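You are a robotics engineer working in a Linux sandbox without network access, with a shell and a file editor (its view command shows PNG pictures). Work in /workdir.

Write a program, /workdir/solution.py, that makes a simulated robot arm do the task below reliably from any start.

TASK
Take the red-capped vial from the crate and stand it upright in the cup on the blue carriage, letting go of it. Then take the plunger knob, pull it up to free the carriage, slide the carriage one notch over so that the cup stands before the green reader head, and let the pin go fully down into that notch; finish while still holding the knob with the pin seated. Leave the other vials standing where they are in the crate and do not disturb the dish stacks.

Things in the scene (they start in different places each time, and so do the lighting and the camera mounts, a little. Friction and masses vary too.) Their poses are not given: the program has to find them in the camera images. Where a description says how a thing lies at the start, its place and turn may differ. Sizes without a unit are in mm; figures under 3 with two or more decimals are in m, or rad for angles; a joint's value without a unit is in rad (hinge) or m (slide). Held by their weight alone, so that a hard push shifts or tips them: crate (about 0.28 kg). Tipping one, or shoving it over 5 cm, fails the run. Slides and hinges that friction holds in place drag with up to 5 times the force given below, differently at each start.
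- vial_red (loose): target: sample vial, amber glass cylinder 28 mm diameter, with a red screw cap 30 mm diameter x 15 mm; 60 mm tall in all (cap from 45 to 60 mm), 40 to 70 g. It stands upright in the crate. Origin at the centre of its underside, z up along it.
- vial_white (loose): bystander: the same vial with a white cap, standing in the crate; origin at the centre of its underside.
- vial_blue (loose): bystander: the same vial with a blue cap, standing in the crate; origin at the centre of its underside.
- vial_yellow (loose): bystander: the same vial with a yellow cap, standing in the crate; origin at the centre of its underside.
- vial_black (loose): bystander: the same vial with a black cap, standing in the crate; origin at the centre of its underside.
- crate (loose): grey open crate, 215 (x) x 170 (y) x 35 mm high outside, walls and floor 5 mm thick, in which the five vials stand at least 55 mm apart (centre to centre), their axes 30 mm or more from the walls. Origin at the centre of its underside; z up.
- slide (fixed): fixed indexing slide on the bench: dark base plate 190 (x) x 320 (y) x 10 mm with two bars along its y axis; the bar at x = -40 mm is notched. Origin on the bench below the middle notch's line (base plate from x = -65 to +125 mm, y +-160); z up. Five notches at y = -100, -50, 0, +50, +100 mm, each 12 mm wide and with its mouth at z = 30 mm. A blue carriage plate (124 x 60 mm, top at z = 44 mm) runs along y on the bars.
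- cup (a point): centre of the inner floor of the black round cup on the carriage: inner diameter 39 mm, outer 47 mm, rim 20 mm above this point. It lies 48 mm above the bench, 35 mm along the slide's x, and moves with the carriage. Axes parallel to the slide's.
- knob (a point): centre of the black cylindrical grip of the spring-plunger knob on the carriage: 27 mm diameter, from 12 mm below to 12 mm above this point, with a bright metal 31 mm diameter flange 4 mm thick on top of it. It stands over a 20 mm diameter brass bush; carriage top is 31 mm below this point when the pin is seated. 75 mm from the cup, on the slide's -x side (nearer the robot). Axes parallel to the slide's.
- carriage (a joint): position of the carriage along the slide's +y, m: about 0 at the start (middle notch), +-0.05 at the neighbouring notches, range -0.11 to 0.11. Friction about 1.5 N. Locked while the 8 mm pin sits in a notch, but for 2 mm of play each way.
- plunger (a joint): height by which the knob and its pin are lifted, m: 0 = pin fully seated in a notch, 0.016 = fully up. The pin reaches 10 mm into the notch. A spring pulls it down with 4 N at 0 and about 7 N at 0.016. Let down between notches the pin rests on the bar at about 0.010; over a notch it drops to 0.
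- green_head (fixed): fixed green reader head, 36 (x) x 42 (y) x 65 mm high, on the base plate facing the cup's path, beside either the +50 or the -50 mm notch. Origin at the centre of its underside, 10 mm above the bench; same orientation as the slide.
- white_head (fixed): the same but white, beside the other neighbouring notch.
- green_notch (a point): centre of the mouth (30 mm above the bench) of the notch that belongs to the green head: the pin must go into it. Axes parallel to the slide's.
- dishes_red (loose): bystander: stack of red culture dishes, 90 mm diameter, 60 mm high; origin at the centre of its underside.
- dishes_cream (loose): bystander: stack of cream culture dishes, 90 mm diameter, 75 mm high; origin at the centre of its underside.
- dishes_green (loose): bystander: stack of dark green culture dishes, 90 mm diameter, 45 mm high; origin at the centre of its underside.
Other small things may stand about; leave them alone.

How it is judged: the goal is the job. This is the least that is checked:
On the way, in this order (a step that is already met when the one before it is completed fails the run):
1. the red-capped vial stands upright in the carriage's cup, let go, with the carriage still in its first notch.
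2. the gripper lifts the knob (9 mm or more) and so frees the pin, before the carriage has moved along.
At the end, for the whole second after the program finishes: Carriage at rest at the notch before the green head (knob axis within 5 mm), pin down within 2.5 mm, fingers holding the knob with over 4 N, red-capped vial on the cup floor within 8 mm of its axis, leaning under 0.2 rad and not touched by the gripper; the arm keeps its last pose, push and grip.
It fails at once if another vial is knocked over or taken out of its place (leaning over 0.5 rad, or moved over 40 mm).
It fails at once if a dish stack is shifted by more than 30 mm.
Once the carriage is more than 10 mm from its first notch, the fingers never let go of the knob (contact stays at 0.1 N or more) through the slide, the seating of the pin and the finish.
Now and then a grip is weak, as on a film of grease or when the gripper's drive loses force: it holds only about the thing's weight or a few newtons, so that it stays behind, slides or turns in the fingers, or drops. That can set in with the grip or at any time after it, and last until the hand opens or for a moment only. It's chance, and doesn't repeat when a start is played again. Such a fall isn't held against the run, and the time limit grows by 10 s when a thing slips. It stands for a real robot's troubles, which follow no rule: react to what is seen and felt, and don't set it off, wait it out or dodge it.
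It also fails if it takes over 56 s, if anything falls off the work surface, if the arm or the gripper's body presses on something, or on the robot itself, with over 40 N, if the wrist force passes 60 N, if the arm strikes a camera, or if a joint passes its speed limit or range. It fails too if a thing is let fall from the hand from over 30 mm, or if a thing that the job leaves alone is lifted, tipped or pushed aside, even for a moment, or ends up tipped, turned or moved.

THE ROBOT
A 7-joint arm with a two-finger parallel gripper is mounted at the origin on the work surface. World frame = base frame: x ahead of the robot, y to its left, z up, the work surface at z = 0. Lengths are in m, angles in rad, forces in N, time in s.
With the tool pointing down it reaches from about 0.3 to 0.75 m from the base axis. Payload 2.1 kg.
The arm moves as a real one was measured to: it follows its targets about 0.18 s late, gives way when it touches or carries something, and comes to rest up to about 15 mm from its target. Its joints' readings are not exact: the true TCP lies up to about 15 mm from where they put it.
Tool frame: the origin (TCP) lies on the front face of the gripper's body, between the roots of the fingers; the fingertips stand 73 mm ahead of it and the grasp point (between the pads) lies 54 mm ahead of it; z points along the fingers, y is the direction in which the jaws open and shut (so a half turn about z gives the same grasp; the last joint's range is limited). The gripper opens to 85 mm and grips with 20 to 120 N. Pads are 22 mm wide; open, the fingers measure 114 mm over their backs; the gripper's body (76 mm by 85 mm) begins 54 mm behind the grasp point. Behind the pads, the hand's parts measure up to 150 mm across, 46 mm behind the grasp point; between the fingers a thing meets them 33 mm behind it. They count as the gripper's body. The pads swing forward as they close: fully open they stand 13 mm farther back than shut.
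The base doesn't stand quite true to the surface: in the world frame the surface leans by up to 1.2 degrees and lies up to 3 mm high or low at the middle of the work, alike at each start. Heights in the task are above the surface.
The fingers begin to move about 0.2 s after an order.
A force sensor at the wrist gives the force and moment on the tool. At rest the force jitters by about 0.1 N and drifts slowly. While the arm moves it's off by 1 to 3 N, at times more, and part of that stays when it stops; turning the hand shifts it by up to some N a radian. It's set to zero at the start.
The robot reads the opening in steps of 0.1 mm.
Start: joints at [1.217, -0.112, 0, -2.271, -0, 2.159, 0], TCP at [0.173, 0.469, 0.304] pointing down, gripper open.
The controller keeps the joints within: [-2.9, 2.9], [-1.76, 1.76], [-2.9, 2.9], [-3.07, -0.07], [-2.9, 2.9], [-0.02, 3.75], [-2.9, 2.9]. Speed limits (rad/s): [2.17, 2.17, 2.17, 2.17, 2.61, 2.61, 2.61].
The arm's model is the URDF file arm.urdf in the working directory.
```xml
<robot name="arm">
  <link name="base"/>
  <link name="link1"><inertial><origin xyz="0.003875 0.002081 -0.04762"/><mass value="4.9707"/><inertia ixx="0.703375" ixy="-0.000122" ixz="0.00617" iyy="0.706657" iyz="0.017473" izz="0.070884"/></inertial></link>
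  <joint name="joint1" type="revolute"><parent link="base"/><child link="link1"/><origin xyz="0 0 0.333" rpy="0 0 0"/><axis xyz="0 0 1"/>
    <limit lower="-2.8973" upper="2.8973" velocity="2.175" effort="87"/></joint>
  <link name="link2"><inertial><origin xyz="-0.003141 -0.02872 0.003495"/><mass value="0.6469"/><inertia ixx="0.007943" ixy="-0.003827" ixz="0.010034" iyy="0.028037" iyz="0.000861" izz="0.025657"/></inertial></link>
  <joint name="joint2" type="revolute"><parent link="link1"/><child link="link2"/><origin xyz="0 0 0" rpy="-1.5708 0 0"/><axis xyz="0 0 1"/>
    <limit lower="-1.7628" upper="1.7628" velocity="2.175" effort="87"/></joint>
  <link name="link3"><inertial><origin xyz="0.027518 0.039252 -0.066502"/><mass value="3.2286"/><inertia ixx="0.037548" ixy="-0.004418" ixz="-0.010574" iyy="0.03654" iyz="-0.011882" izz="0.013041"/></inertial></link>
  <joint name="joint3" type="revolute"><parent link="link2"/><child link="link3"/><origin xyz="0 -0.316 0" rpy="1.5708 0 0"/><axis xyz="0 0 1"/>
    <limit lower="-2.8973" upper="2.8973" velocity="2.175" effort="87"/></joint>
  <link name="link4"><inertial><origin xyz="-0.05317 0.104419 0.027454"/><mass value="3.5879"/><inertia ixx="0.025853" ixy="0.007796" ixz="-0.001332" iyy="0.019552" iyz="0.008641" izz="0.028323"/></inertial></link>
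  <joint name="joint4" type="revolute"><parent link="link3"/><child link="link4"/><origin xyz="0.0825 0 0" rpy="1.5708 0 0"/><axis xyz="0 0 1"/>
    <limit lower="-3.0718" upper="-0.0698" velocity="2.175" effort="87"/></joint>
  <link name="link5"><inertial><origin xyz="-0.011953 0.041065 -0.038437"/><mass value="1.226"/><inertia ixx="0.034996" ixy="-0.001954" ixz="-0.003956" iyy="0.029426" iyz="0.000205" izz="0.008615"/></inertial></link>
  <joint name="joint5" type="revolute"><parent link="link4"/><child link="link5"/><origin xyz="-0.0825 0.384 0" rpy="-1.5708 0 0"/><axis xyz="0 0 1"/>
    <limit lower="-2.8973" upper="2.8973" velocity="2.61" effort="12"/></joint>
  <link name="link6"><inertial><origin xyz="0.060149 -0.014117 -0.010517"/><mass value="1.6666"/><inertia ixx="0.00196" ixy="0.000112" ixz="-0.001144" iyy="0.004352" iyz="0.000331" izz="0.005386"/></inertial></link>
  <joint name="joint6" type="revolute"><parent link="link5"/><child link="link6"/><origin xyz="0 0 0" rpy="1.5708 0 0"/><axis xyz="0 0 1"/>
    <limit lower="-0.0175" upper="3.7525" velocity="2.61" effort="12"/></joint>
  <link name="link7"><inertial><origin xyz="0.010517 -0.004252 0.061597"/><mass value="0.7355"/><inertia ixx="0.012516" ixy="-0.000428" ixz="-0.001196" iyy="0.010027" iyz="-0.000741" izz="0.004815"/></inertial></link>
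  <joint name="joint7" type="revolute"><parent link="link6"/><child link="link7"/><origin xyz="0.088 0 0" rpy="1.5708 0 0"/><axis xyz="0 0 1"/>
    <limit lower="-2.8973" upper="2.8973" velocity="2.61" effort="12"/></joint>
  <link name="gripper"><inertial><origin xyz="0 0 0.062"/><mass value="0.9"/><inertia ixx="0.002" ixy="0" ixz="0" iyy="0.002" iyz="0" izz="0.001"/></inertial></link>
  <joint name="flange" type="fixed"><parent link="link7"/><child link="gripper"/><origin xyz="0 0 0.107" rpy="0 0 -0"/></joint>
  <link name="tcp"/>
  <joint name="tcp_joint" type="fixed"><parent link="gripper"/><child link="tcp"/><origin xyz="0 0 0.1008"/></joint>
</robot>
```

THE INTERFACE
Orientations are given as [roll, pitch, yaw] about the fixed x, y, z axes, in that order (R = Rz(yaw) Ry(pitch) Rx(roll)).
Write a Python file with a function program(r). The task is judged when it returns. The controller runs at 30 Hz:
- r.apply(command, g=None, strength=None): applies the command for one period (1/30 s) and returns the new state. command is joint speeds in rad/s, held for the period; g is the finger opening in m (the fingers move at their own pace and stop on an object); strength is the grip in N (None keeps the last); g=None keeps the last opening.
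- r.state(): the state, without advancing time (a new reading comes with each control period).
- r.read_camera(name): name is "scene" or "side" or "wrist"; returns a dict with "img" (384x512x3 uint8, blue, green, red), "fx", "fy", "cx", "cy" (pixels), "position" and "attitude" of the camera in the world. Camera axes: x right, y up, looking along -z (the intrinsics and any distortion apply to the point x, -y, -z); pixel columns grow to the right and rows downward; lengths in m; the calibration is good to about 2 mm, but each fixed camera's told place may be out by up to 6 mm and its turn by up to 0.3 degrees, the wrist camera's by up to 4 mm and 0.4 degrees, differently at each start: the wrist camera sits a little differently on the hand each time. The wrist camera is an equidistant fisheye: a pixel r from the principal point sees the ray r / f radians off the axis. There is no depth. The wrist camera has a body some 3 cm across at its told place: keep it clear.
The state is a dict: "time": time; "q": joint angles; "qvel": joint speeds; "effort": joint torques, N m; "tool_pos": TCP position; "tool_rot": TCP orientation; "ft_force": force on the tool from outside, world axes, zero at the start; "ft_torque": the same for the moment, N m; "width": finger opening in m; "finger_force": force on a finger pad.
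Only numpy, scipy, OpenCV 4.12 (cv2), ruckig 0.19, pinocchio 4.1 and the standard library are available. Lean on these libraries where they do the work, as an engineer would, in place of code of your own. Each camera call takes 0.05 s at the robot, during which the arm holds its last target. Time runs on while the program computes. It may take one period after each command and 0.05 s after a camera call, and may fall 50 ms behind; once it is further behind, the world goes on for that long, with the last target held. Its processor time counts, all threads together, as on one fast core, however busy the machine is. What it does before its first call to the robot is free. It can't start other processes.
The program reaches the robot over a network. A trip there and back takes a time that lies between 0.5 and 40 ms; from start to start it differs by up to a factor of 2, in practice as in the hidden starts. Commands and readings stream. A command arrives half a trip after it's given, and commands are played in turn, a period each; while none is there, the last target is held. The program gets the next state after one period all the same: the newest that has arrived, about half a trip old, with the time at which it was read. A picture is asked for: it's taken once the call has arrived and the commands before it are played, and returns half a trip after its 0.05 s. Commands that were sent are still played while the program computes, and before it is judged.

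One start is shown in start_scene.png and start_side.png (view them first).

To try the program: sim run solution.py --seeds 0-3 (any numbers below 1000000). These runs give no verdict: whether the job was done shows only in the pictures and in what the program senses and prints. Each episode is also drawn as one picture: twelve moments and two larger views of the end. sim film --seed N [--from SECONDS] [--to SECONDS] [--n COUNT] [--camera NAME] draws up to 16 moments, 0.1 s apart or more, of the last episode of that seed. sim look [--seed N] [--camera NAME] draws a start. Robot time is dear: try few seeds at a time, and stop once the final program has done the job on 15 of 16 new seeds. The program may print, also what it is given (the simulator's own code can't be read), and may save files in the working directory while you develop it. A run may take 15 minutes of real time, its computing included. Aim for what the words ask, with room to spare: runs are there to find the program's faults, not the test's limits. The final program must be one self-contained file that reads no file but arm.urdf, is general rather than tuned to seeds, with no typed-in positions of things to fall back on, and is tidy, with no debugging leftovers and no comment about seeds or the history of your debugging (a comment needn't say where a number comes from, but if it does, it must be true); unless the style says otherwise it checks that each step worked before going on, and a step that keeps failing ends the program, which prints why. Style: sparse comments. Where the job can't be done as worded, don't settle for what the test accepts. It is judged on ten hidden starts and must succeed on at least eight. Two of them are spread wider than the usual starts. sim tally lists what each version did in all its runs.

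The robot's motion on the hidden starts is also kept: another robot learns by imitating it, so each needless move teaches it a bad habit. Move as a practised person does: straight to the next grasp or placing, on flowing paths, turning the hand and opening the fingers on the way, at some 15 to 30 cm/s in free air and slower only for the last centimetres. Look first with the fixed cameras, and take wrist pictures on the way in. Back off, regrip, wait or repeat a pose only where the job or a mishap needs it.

```bash
cd /workdir; ls -la; sim --help; nproc; python3 -V
```

View /workdir/start_scene.png

View /workdir/start_side.png

```text
total 512
drwxr-xr-x  3 agent agent   4096 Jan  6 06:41 .
drwxr-xr-x 23 root  root    4096 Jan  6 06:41 ..
-rw-r--r--  1 agent agent   3563 Jan  1  1970 arm.urdf
drwxr-xr-x  2 agent agent   4096 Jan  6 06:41 pics
-rw-r--r--  1 agent agent 248008 Jan  1  1970 start_scene.png
-rw-r--r--  1 agent agent 256193 Jan  1  1970 start_side.png
usage: sim [-h] {run,look,film,tally} ...

positional arguments:
  {run,look,film,tally}

options:
  -h, --help            show this help message and exit
4
Python 3.13.15
```

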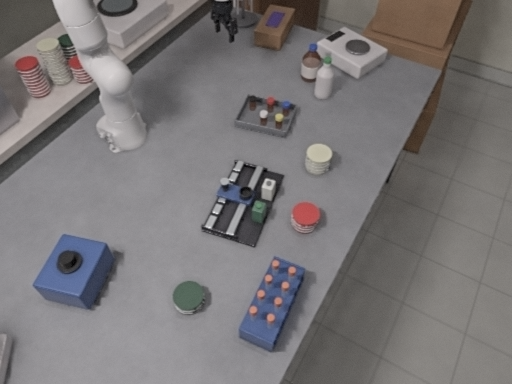

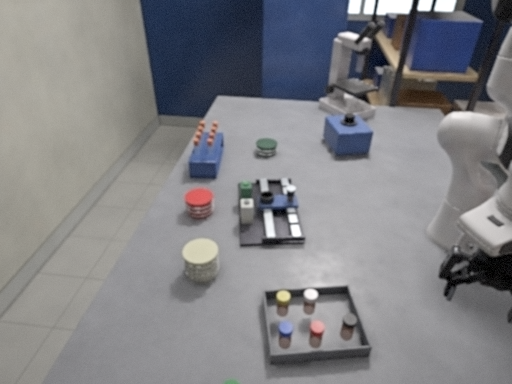

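```bash
cd /workdir; for c in run look film tally; do sim $c --help; done; ls pics; sim tally
```

```text
usage: sim run [-h] [--seeds SEEDS] [--film] program

positional arguments:
  program

options:
  -h, --help     show this help message and exit
  --seeds SEEDS
  --film
usage: sim look [-h] [--seed SEED] [--camera CAMERA]

options:
  -h, --help       show this help message and exit
  --seed SEED
  --camera CAMERA
usage: sim film [-h] [--seed SEED] [--from START] [--to STOP] [--n N]
                [--camera CAMERA]

options:
  -h, --help       show this help message and exit
  --seed SEED
  --from START
  --to STOP
  --n N
  --camera CAMERA
usage: sim tally [-h] [program]

positional arguments:
  program

options:
  -h, --help  show this help message and exit
no runs yet
```

```bash
cd /workdir; mkdir -p data; cat > probe0.py <<'E'
import pickle, time, os
def program(r):
    d={n:r.read_camera(n) for n in ("scene","side","wrist")}
    d['state']=r.state()
    for n in ("scene","side","wrist"):
        print(n,{k:v for k,v in d[n].items() if k!='img'})
    print(d['state'])
    pickle.dump(d,open('data/p0_%d.pkl'%(time.time()*1000),'wb'))
E
time sim run probe0.py --seeds 0-1; ls data pics; sim look --seed 2; ls pics
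```

```text
seed 0: ran (1.48 s)
  peaks (forces smoothed over 0.04 s; joint_speed as a share of its limit): {'wrist_N': 0.04, 'joint_speed': 0.0}
  printed:
    scene {'fx': 424.0652268880132, 'fy': 424.0652268880132, 'cx': 252.00085132118775, 'cy': 195.32264812983422, 'position': array([ 1.02510749, -0.77389584,  1.22908332]), 'attitude': array([0.63102629, 0.00810767, 0.53449457])}
    side {'fx': 365.2712131096386, 'fy': 365.2712131096386, 'cx': 262.0205594097619, 'cy': 191.6883093841242, 'position': array([0.46569739, 0.87651968, 0.71086913]), 'attitude': array([ 0.97556305, -0.02117064, -2.98565903])}
    wrist {'fx': 303.62443033116017, 'fy': 303.62443033116017, 'cx': 256.96637747357073, 'cy': 193.33781561122117, 'position': array([0.16321882, 0.39411047, 0.37490725]), 'attitude': array([-2.91903820e-01, -7.93364706e-04,  2.78785756e+00])}
    {'time': 0.1833, 'q': array([ 1.21700289e+00, -1.12217283e-01, -1.30335392e-04, -2.26985019e+00,
            1.05625789e-06,  2.15909620e+00,  4.34612339e-06]), 'qvel': array([ 5.46595554e-04, -1.78746057e-04, -9.89317493e-04, -2.40329289e-03,
            1.54673045e-04,  1.33940737e-05, -4.10431199e-04]), 'effort': array([ 6.38419567e-03, -2.57972686e+01, -2.01127812e-02,  2.22933599e+01,
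            6.06439441e-01,  2.39450432e+00,  9.45038295e-02]), 'tool_pos': array([0.17340641, 0.46932641, 0.30464522]), 'tool_rot': array([-3.14157717e+00, -1.46329725e-03,  1.21686842e+00]), 'ft_force': array([ 0.07184057,  0.15311348, -0.04686832]), 'ft_torque': array([-0.0018158 ,  0.00560434,  0.00064727]), 'finger_force': 0.0, 'width': 0.08536500000000001}
seed 1: ran (1.5 s)
  peaks (forces smoothed over 0.04 s; joint_speed as a share of its limit): {'wrist_N': 0.04, 'joint_speed': 0.0}
  printed:
    scene {'fx': 424.0652268880132, 'fy': 424.0652268880132, 'cx': 252.00085132118775, 'cy': 195.32264812983422, 'position': array([ 1.02820795, -0.79799446,  1.19253753]), 'attitude': array([0.65902114, 0.0032895 , 0.52638503])}
    side {'fx': 365.2712131096386, 'fy': 365.2712131096386, 'cx': 262.0205594097619, 'cy': 191.6883093841242, 'position': array([0.46494834, 0.89136743, 0.72619275]), 'attitude': array([ 0.96836213,  0.01392463, -3.01339416])}
    wrist {'fx': 303.62443033116017, 'fy': 303.62443033116017, 'cx': 256.96637747357073, 'cy': 193.33781561122117, 'position': array([0.16321744, 0.39411134, 0.37490428]), 'attitude': array([-2.91903995e-01, -7.93358822e-04,  2.78785754e+00])}
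    {'time': 0.1917, 'q': array([ 1.21700044e+00, -1.12216377e-01, -1.28494868e-04, -2.26985440e+00,
            8.80235034e-07,  2.15909113e+00, -4.82801736e-06]), 'qvel': array([-0.00117918, -0.00038473, -0.00078883, -0.00046228, -0.00010555,
            0.00053645,  0.00067229]), 'effort': array([ 1.47015386e-02, -2.58139075e+01, -1.19472590e-01,  2.23331132e+01,
            5.61910149e-01,  2.38548484e+00,  1.56439928e-01]), 'tool_pos': array([0.17340584, 0.46932389, 0.30464241]), 'tool_rot': array([-3.14157754e+00, -1.45310712e-03,  1.21687707e+00]), 'ft_force': array([ 0.01411185, -0.0496881 , -0.07906553]), 'ft_torque': array([ 0.0003135 , -0.00062251,  0.00335878]), 'finger_force': 0.0, 'width': 0.08536500000000001}
2 run
data:
p0_1799217710990.pkl
p0_1799217711034.pkl

pics:
picture: /workdir/pics/look_1.png
look_1.png

real	0m7.259s
user	0m0.040s
sys	0m0.013s
```

```bash
cd /workdir; sim run probe0.py --seeds 2-7 | grep -E "^seed"; cat > v.py <<'E'
import pickle,glob,cv2,numpy as np
fs=sorted(glob.glob('data/p0_*.pkl'))
D=[pickle.load(open(f,'rb')) for f in fs]
for n in ('scene','side','wrist'):
    im=[d[n]['img'] for d in D]
    cv2.imwrite(f'pics/all_{n}.png',np.vstack([np.hstack(im[i:i+3]) for i in (0,3)]+[np.hstack(im[6:8]+[im[0]*0])]))
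E
python3 v.py
```

View /workdir/pics/all_scene.png

View /workdir/pics/all_side.png

View /workdir/pics/all_wrist.png

```text
seed 2: ran (1.51 s)
seed 3: ran (1.51 s)
seed 4: ran (1.5 s)
seed 5: ran (1.5 s)
seed 6: ran (1.49 s)
seed 7: ran (1.48 s)
```

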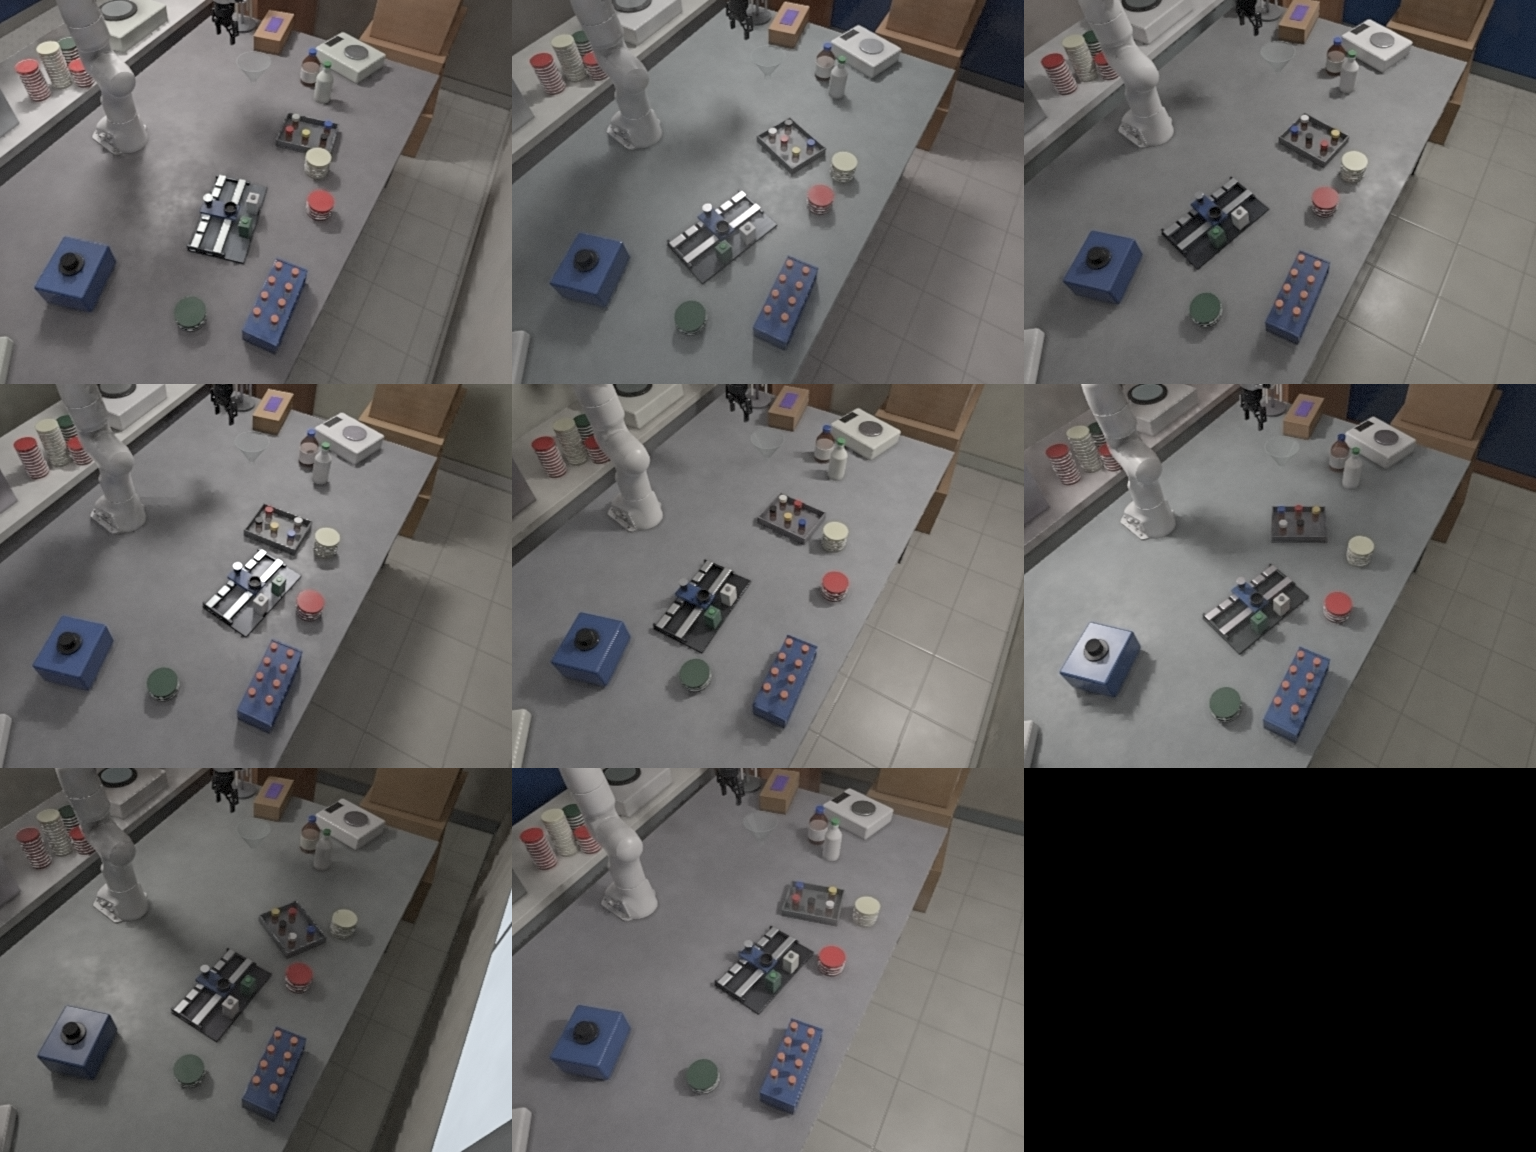

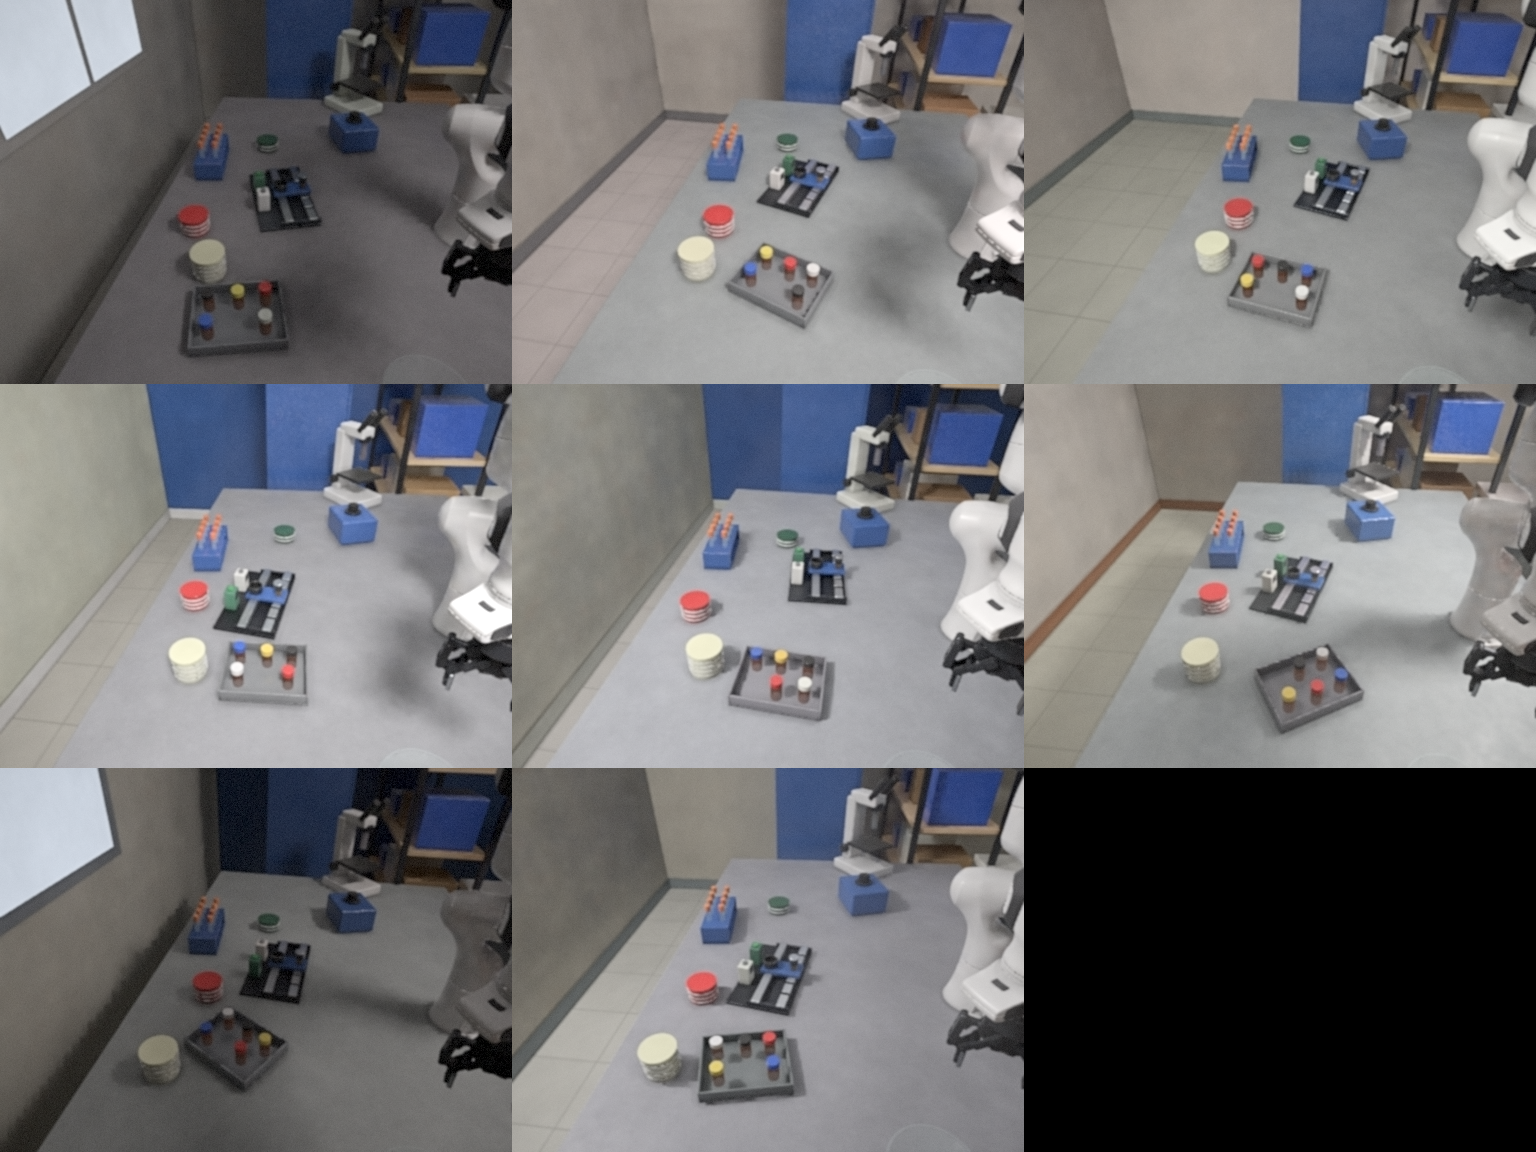

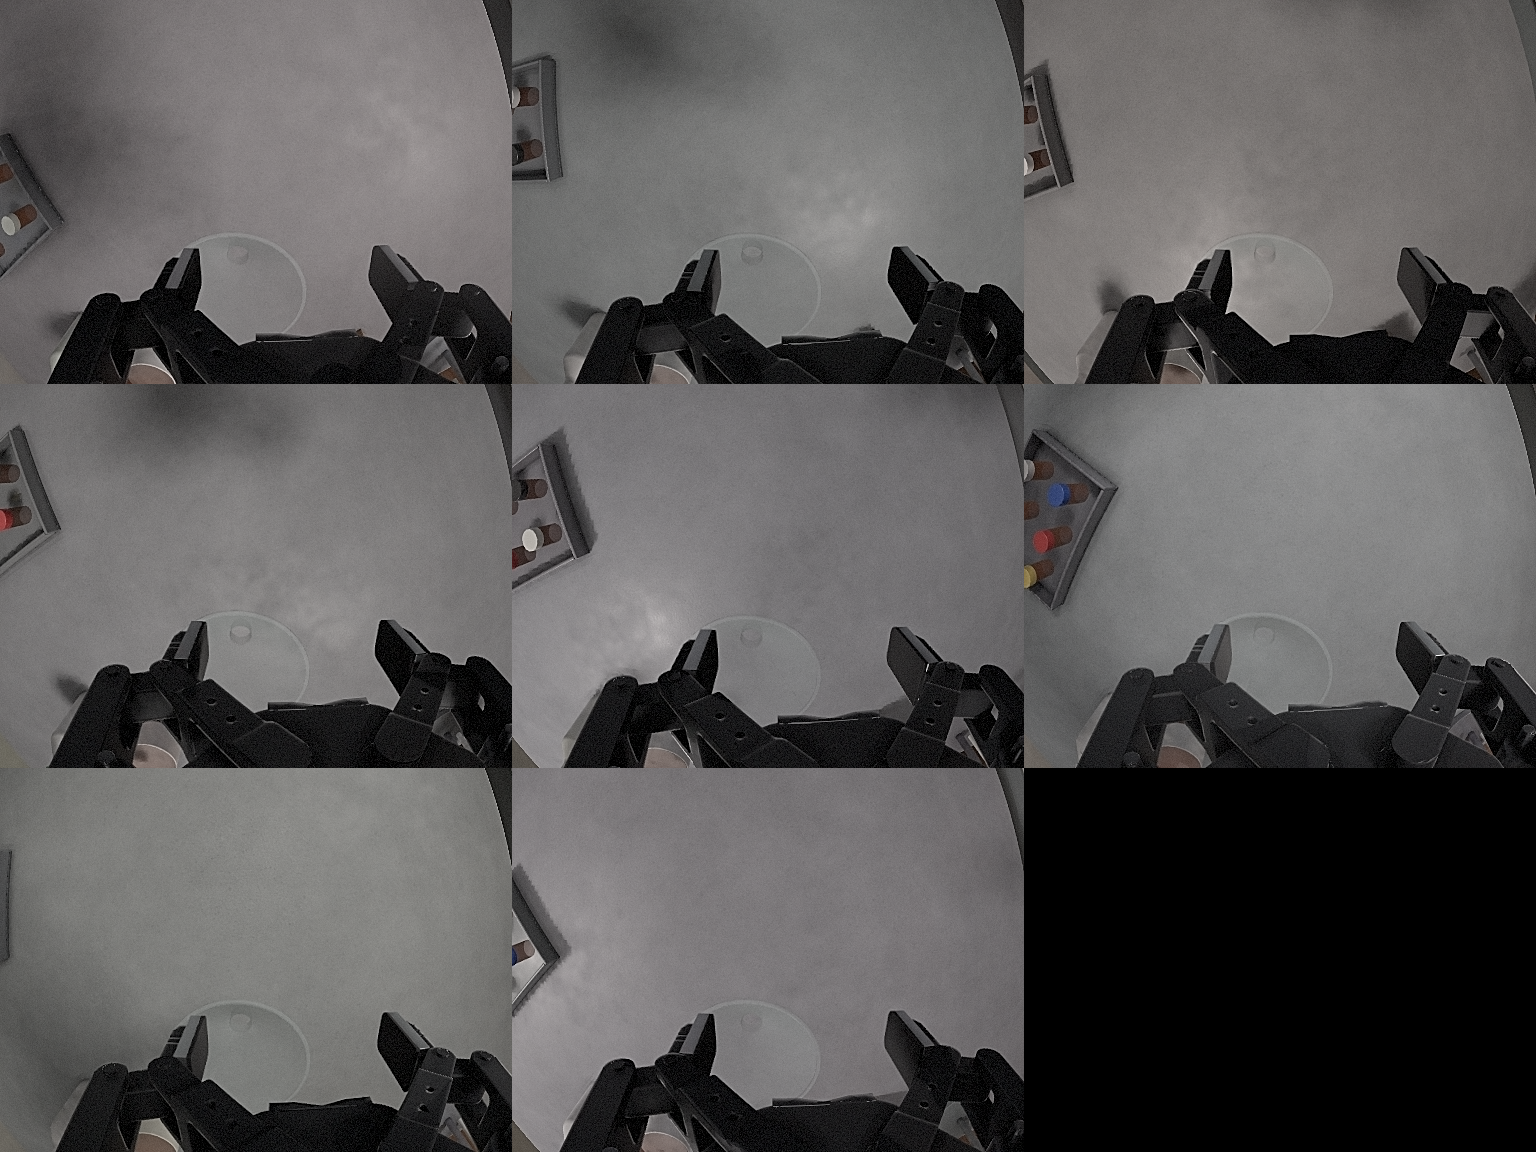

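```bash
cd /workdir; cat > v2.py <<'E'
import pickle,glob,cv2,numpy as np
from scipy.spatial.transform import Rotation as Ro
fs=sorted(glob.glob('data/p0_*.pkl'))
D=[pickle.load(open(f,'rb')) for f in fs]
def proj(c,P):
    R=Ro.from_euler('xyz',c['attitude']).as_matrix()
    p=(P-c['position'])@R
    return np.stack([c['cx']+c['fx']*p[...,0]/-p[...,2],c['cy']+c['fy']*p[...,1]/p[...,2]],-1)
xs=np.arange(0.25,0.85,0.0015);ys=np.arange(0.5,-0.45,-0.0015)
X,Y=np.meshgrid(xs,ys)
rows=[]
for n in ('scene','side'):
    row=[]
    for d in D[:4]:
        uv=proj(d[n],np.stack([X,Y,X*0+0.045],-1)).astype('f4')
        row.append(cv2.remap(d[n]['img'],uv[...,0],uv[...,1],cv2.INTER_CUBIC))
    rows.append(np.hstack(row))
cv2.imwrite('pics/rect.png',np.vstack(rows))
d=D[0];s=d['state']
Rt=Ro.from_euler('xyz',s['tool_rot']).as_matrix();Rc=Ro.from_euler('xyz',d['wrist']['attitude']).as_matrix()
print(Rt.T@(d['wrist']['position']-s['tool_pos']),Rt.T@Rc)
E
python3 v2.py
```

View /workdir/pics/rect.png

```text
[-0.07397989  0.01650892 -0.07036969] [[-1.82990707e-04 -9.58114871e-01 -2.86384112e-01]
 [-9.99999680e-01 -4.76269884e-05  7.98308163e-04]
 [-7.78510535e-04  2.86384167e-01 -9.58114556e-01]]
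```

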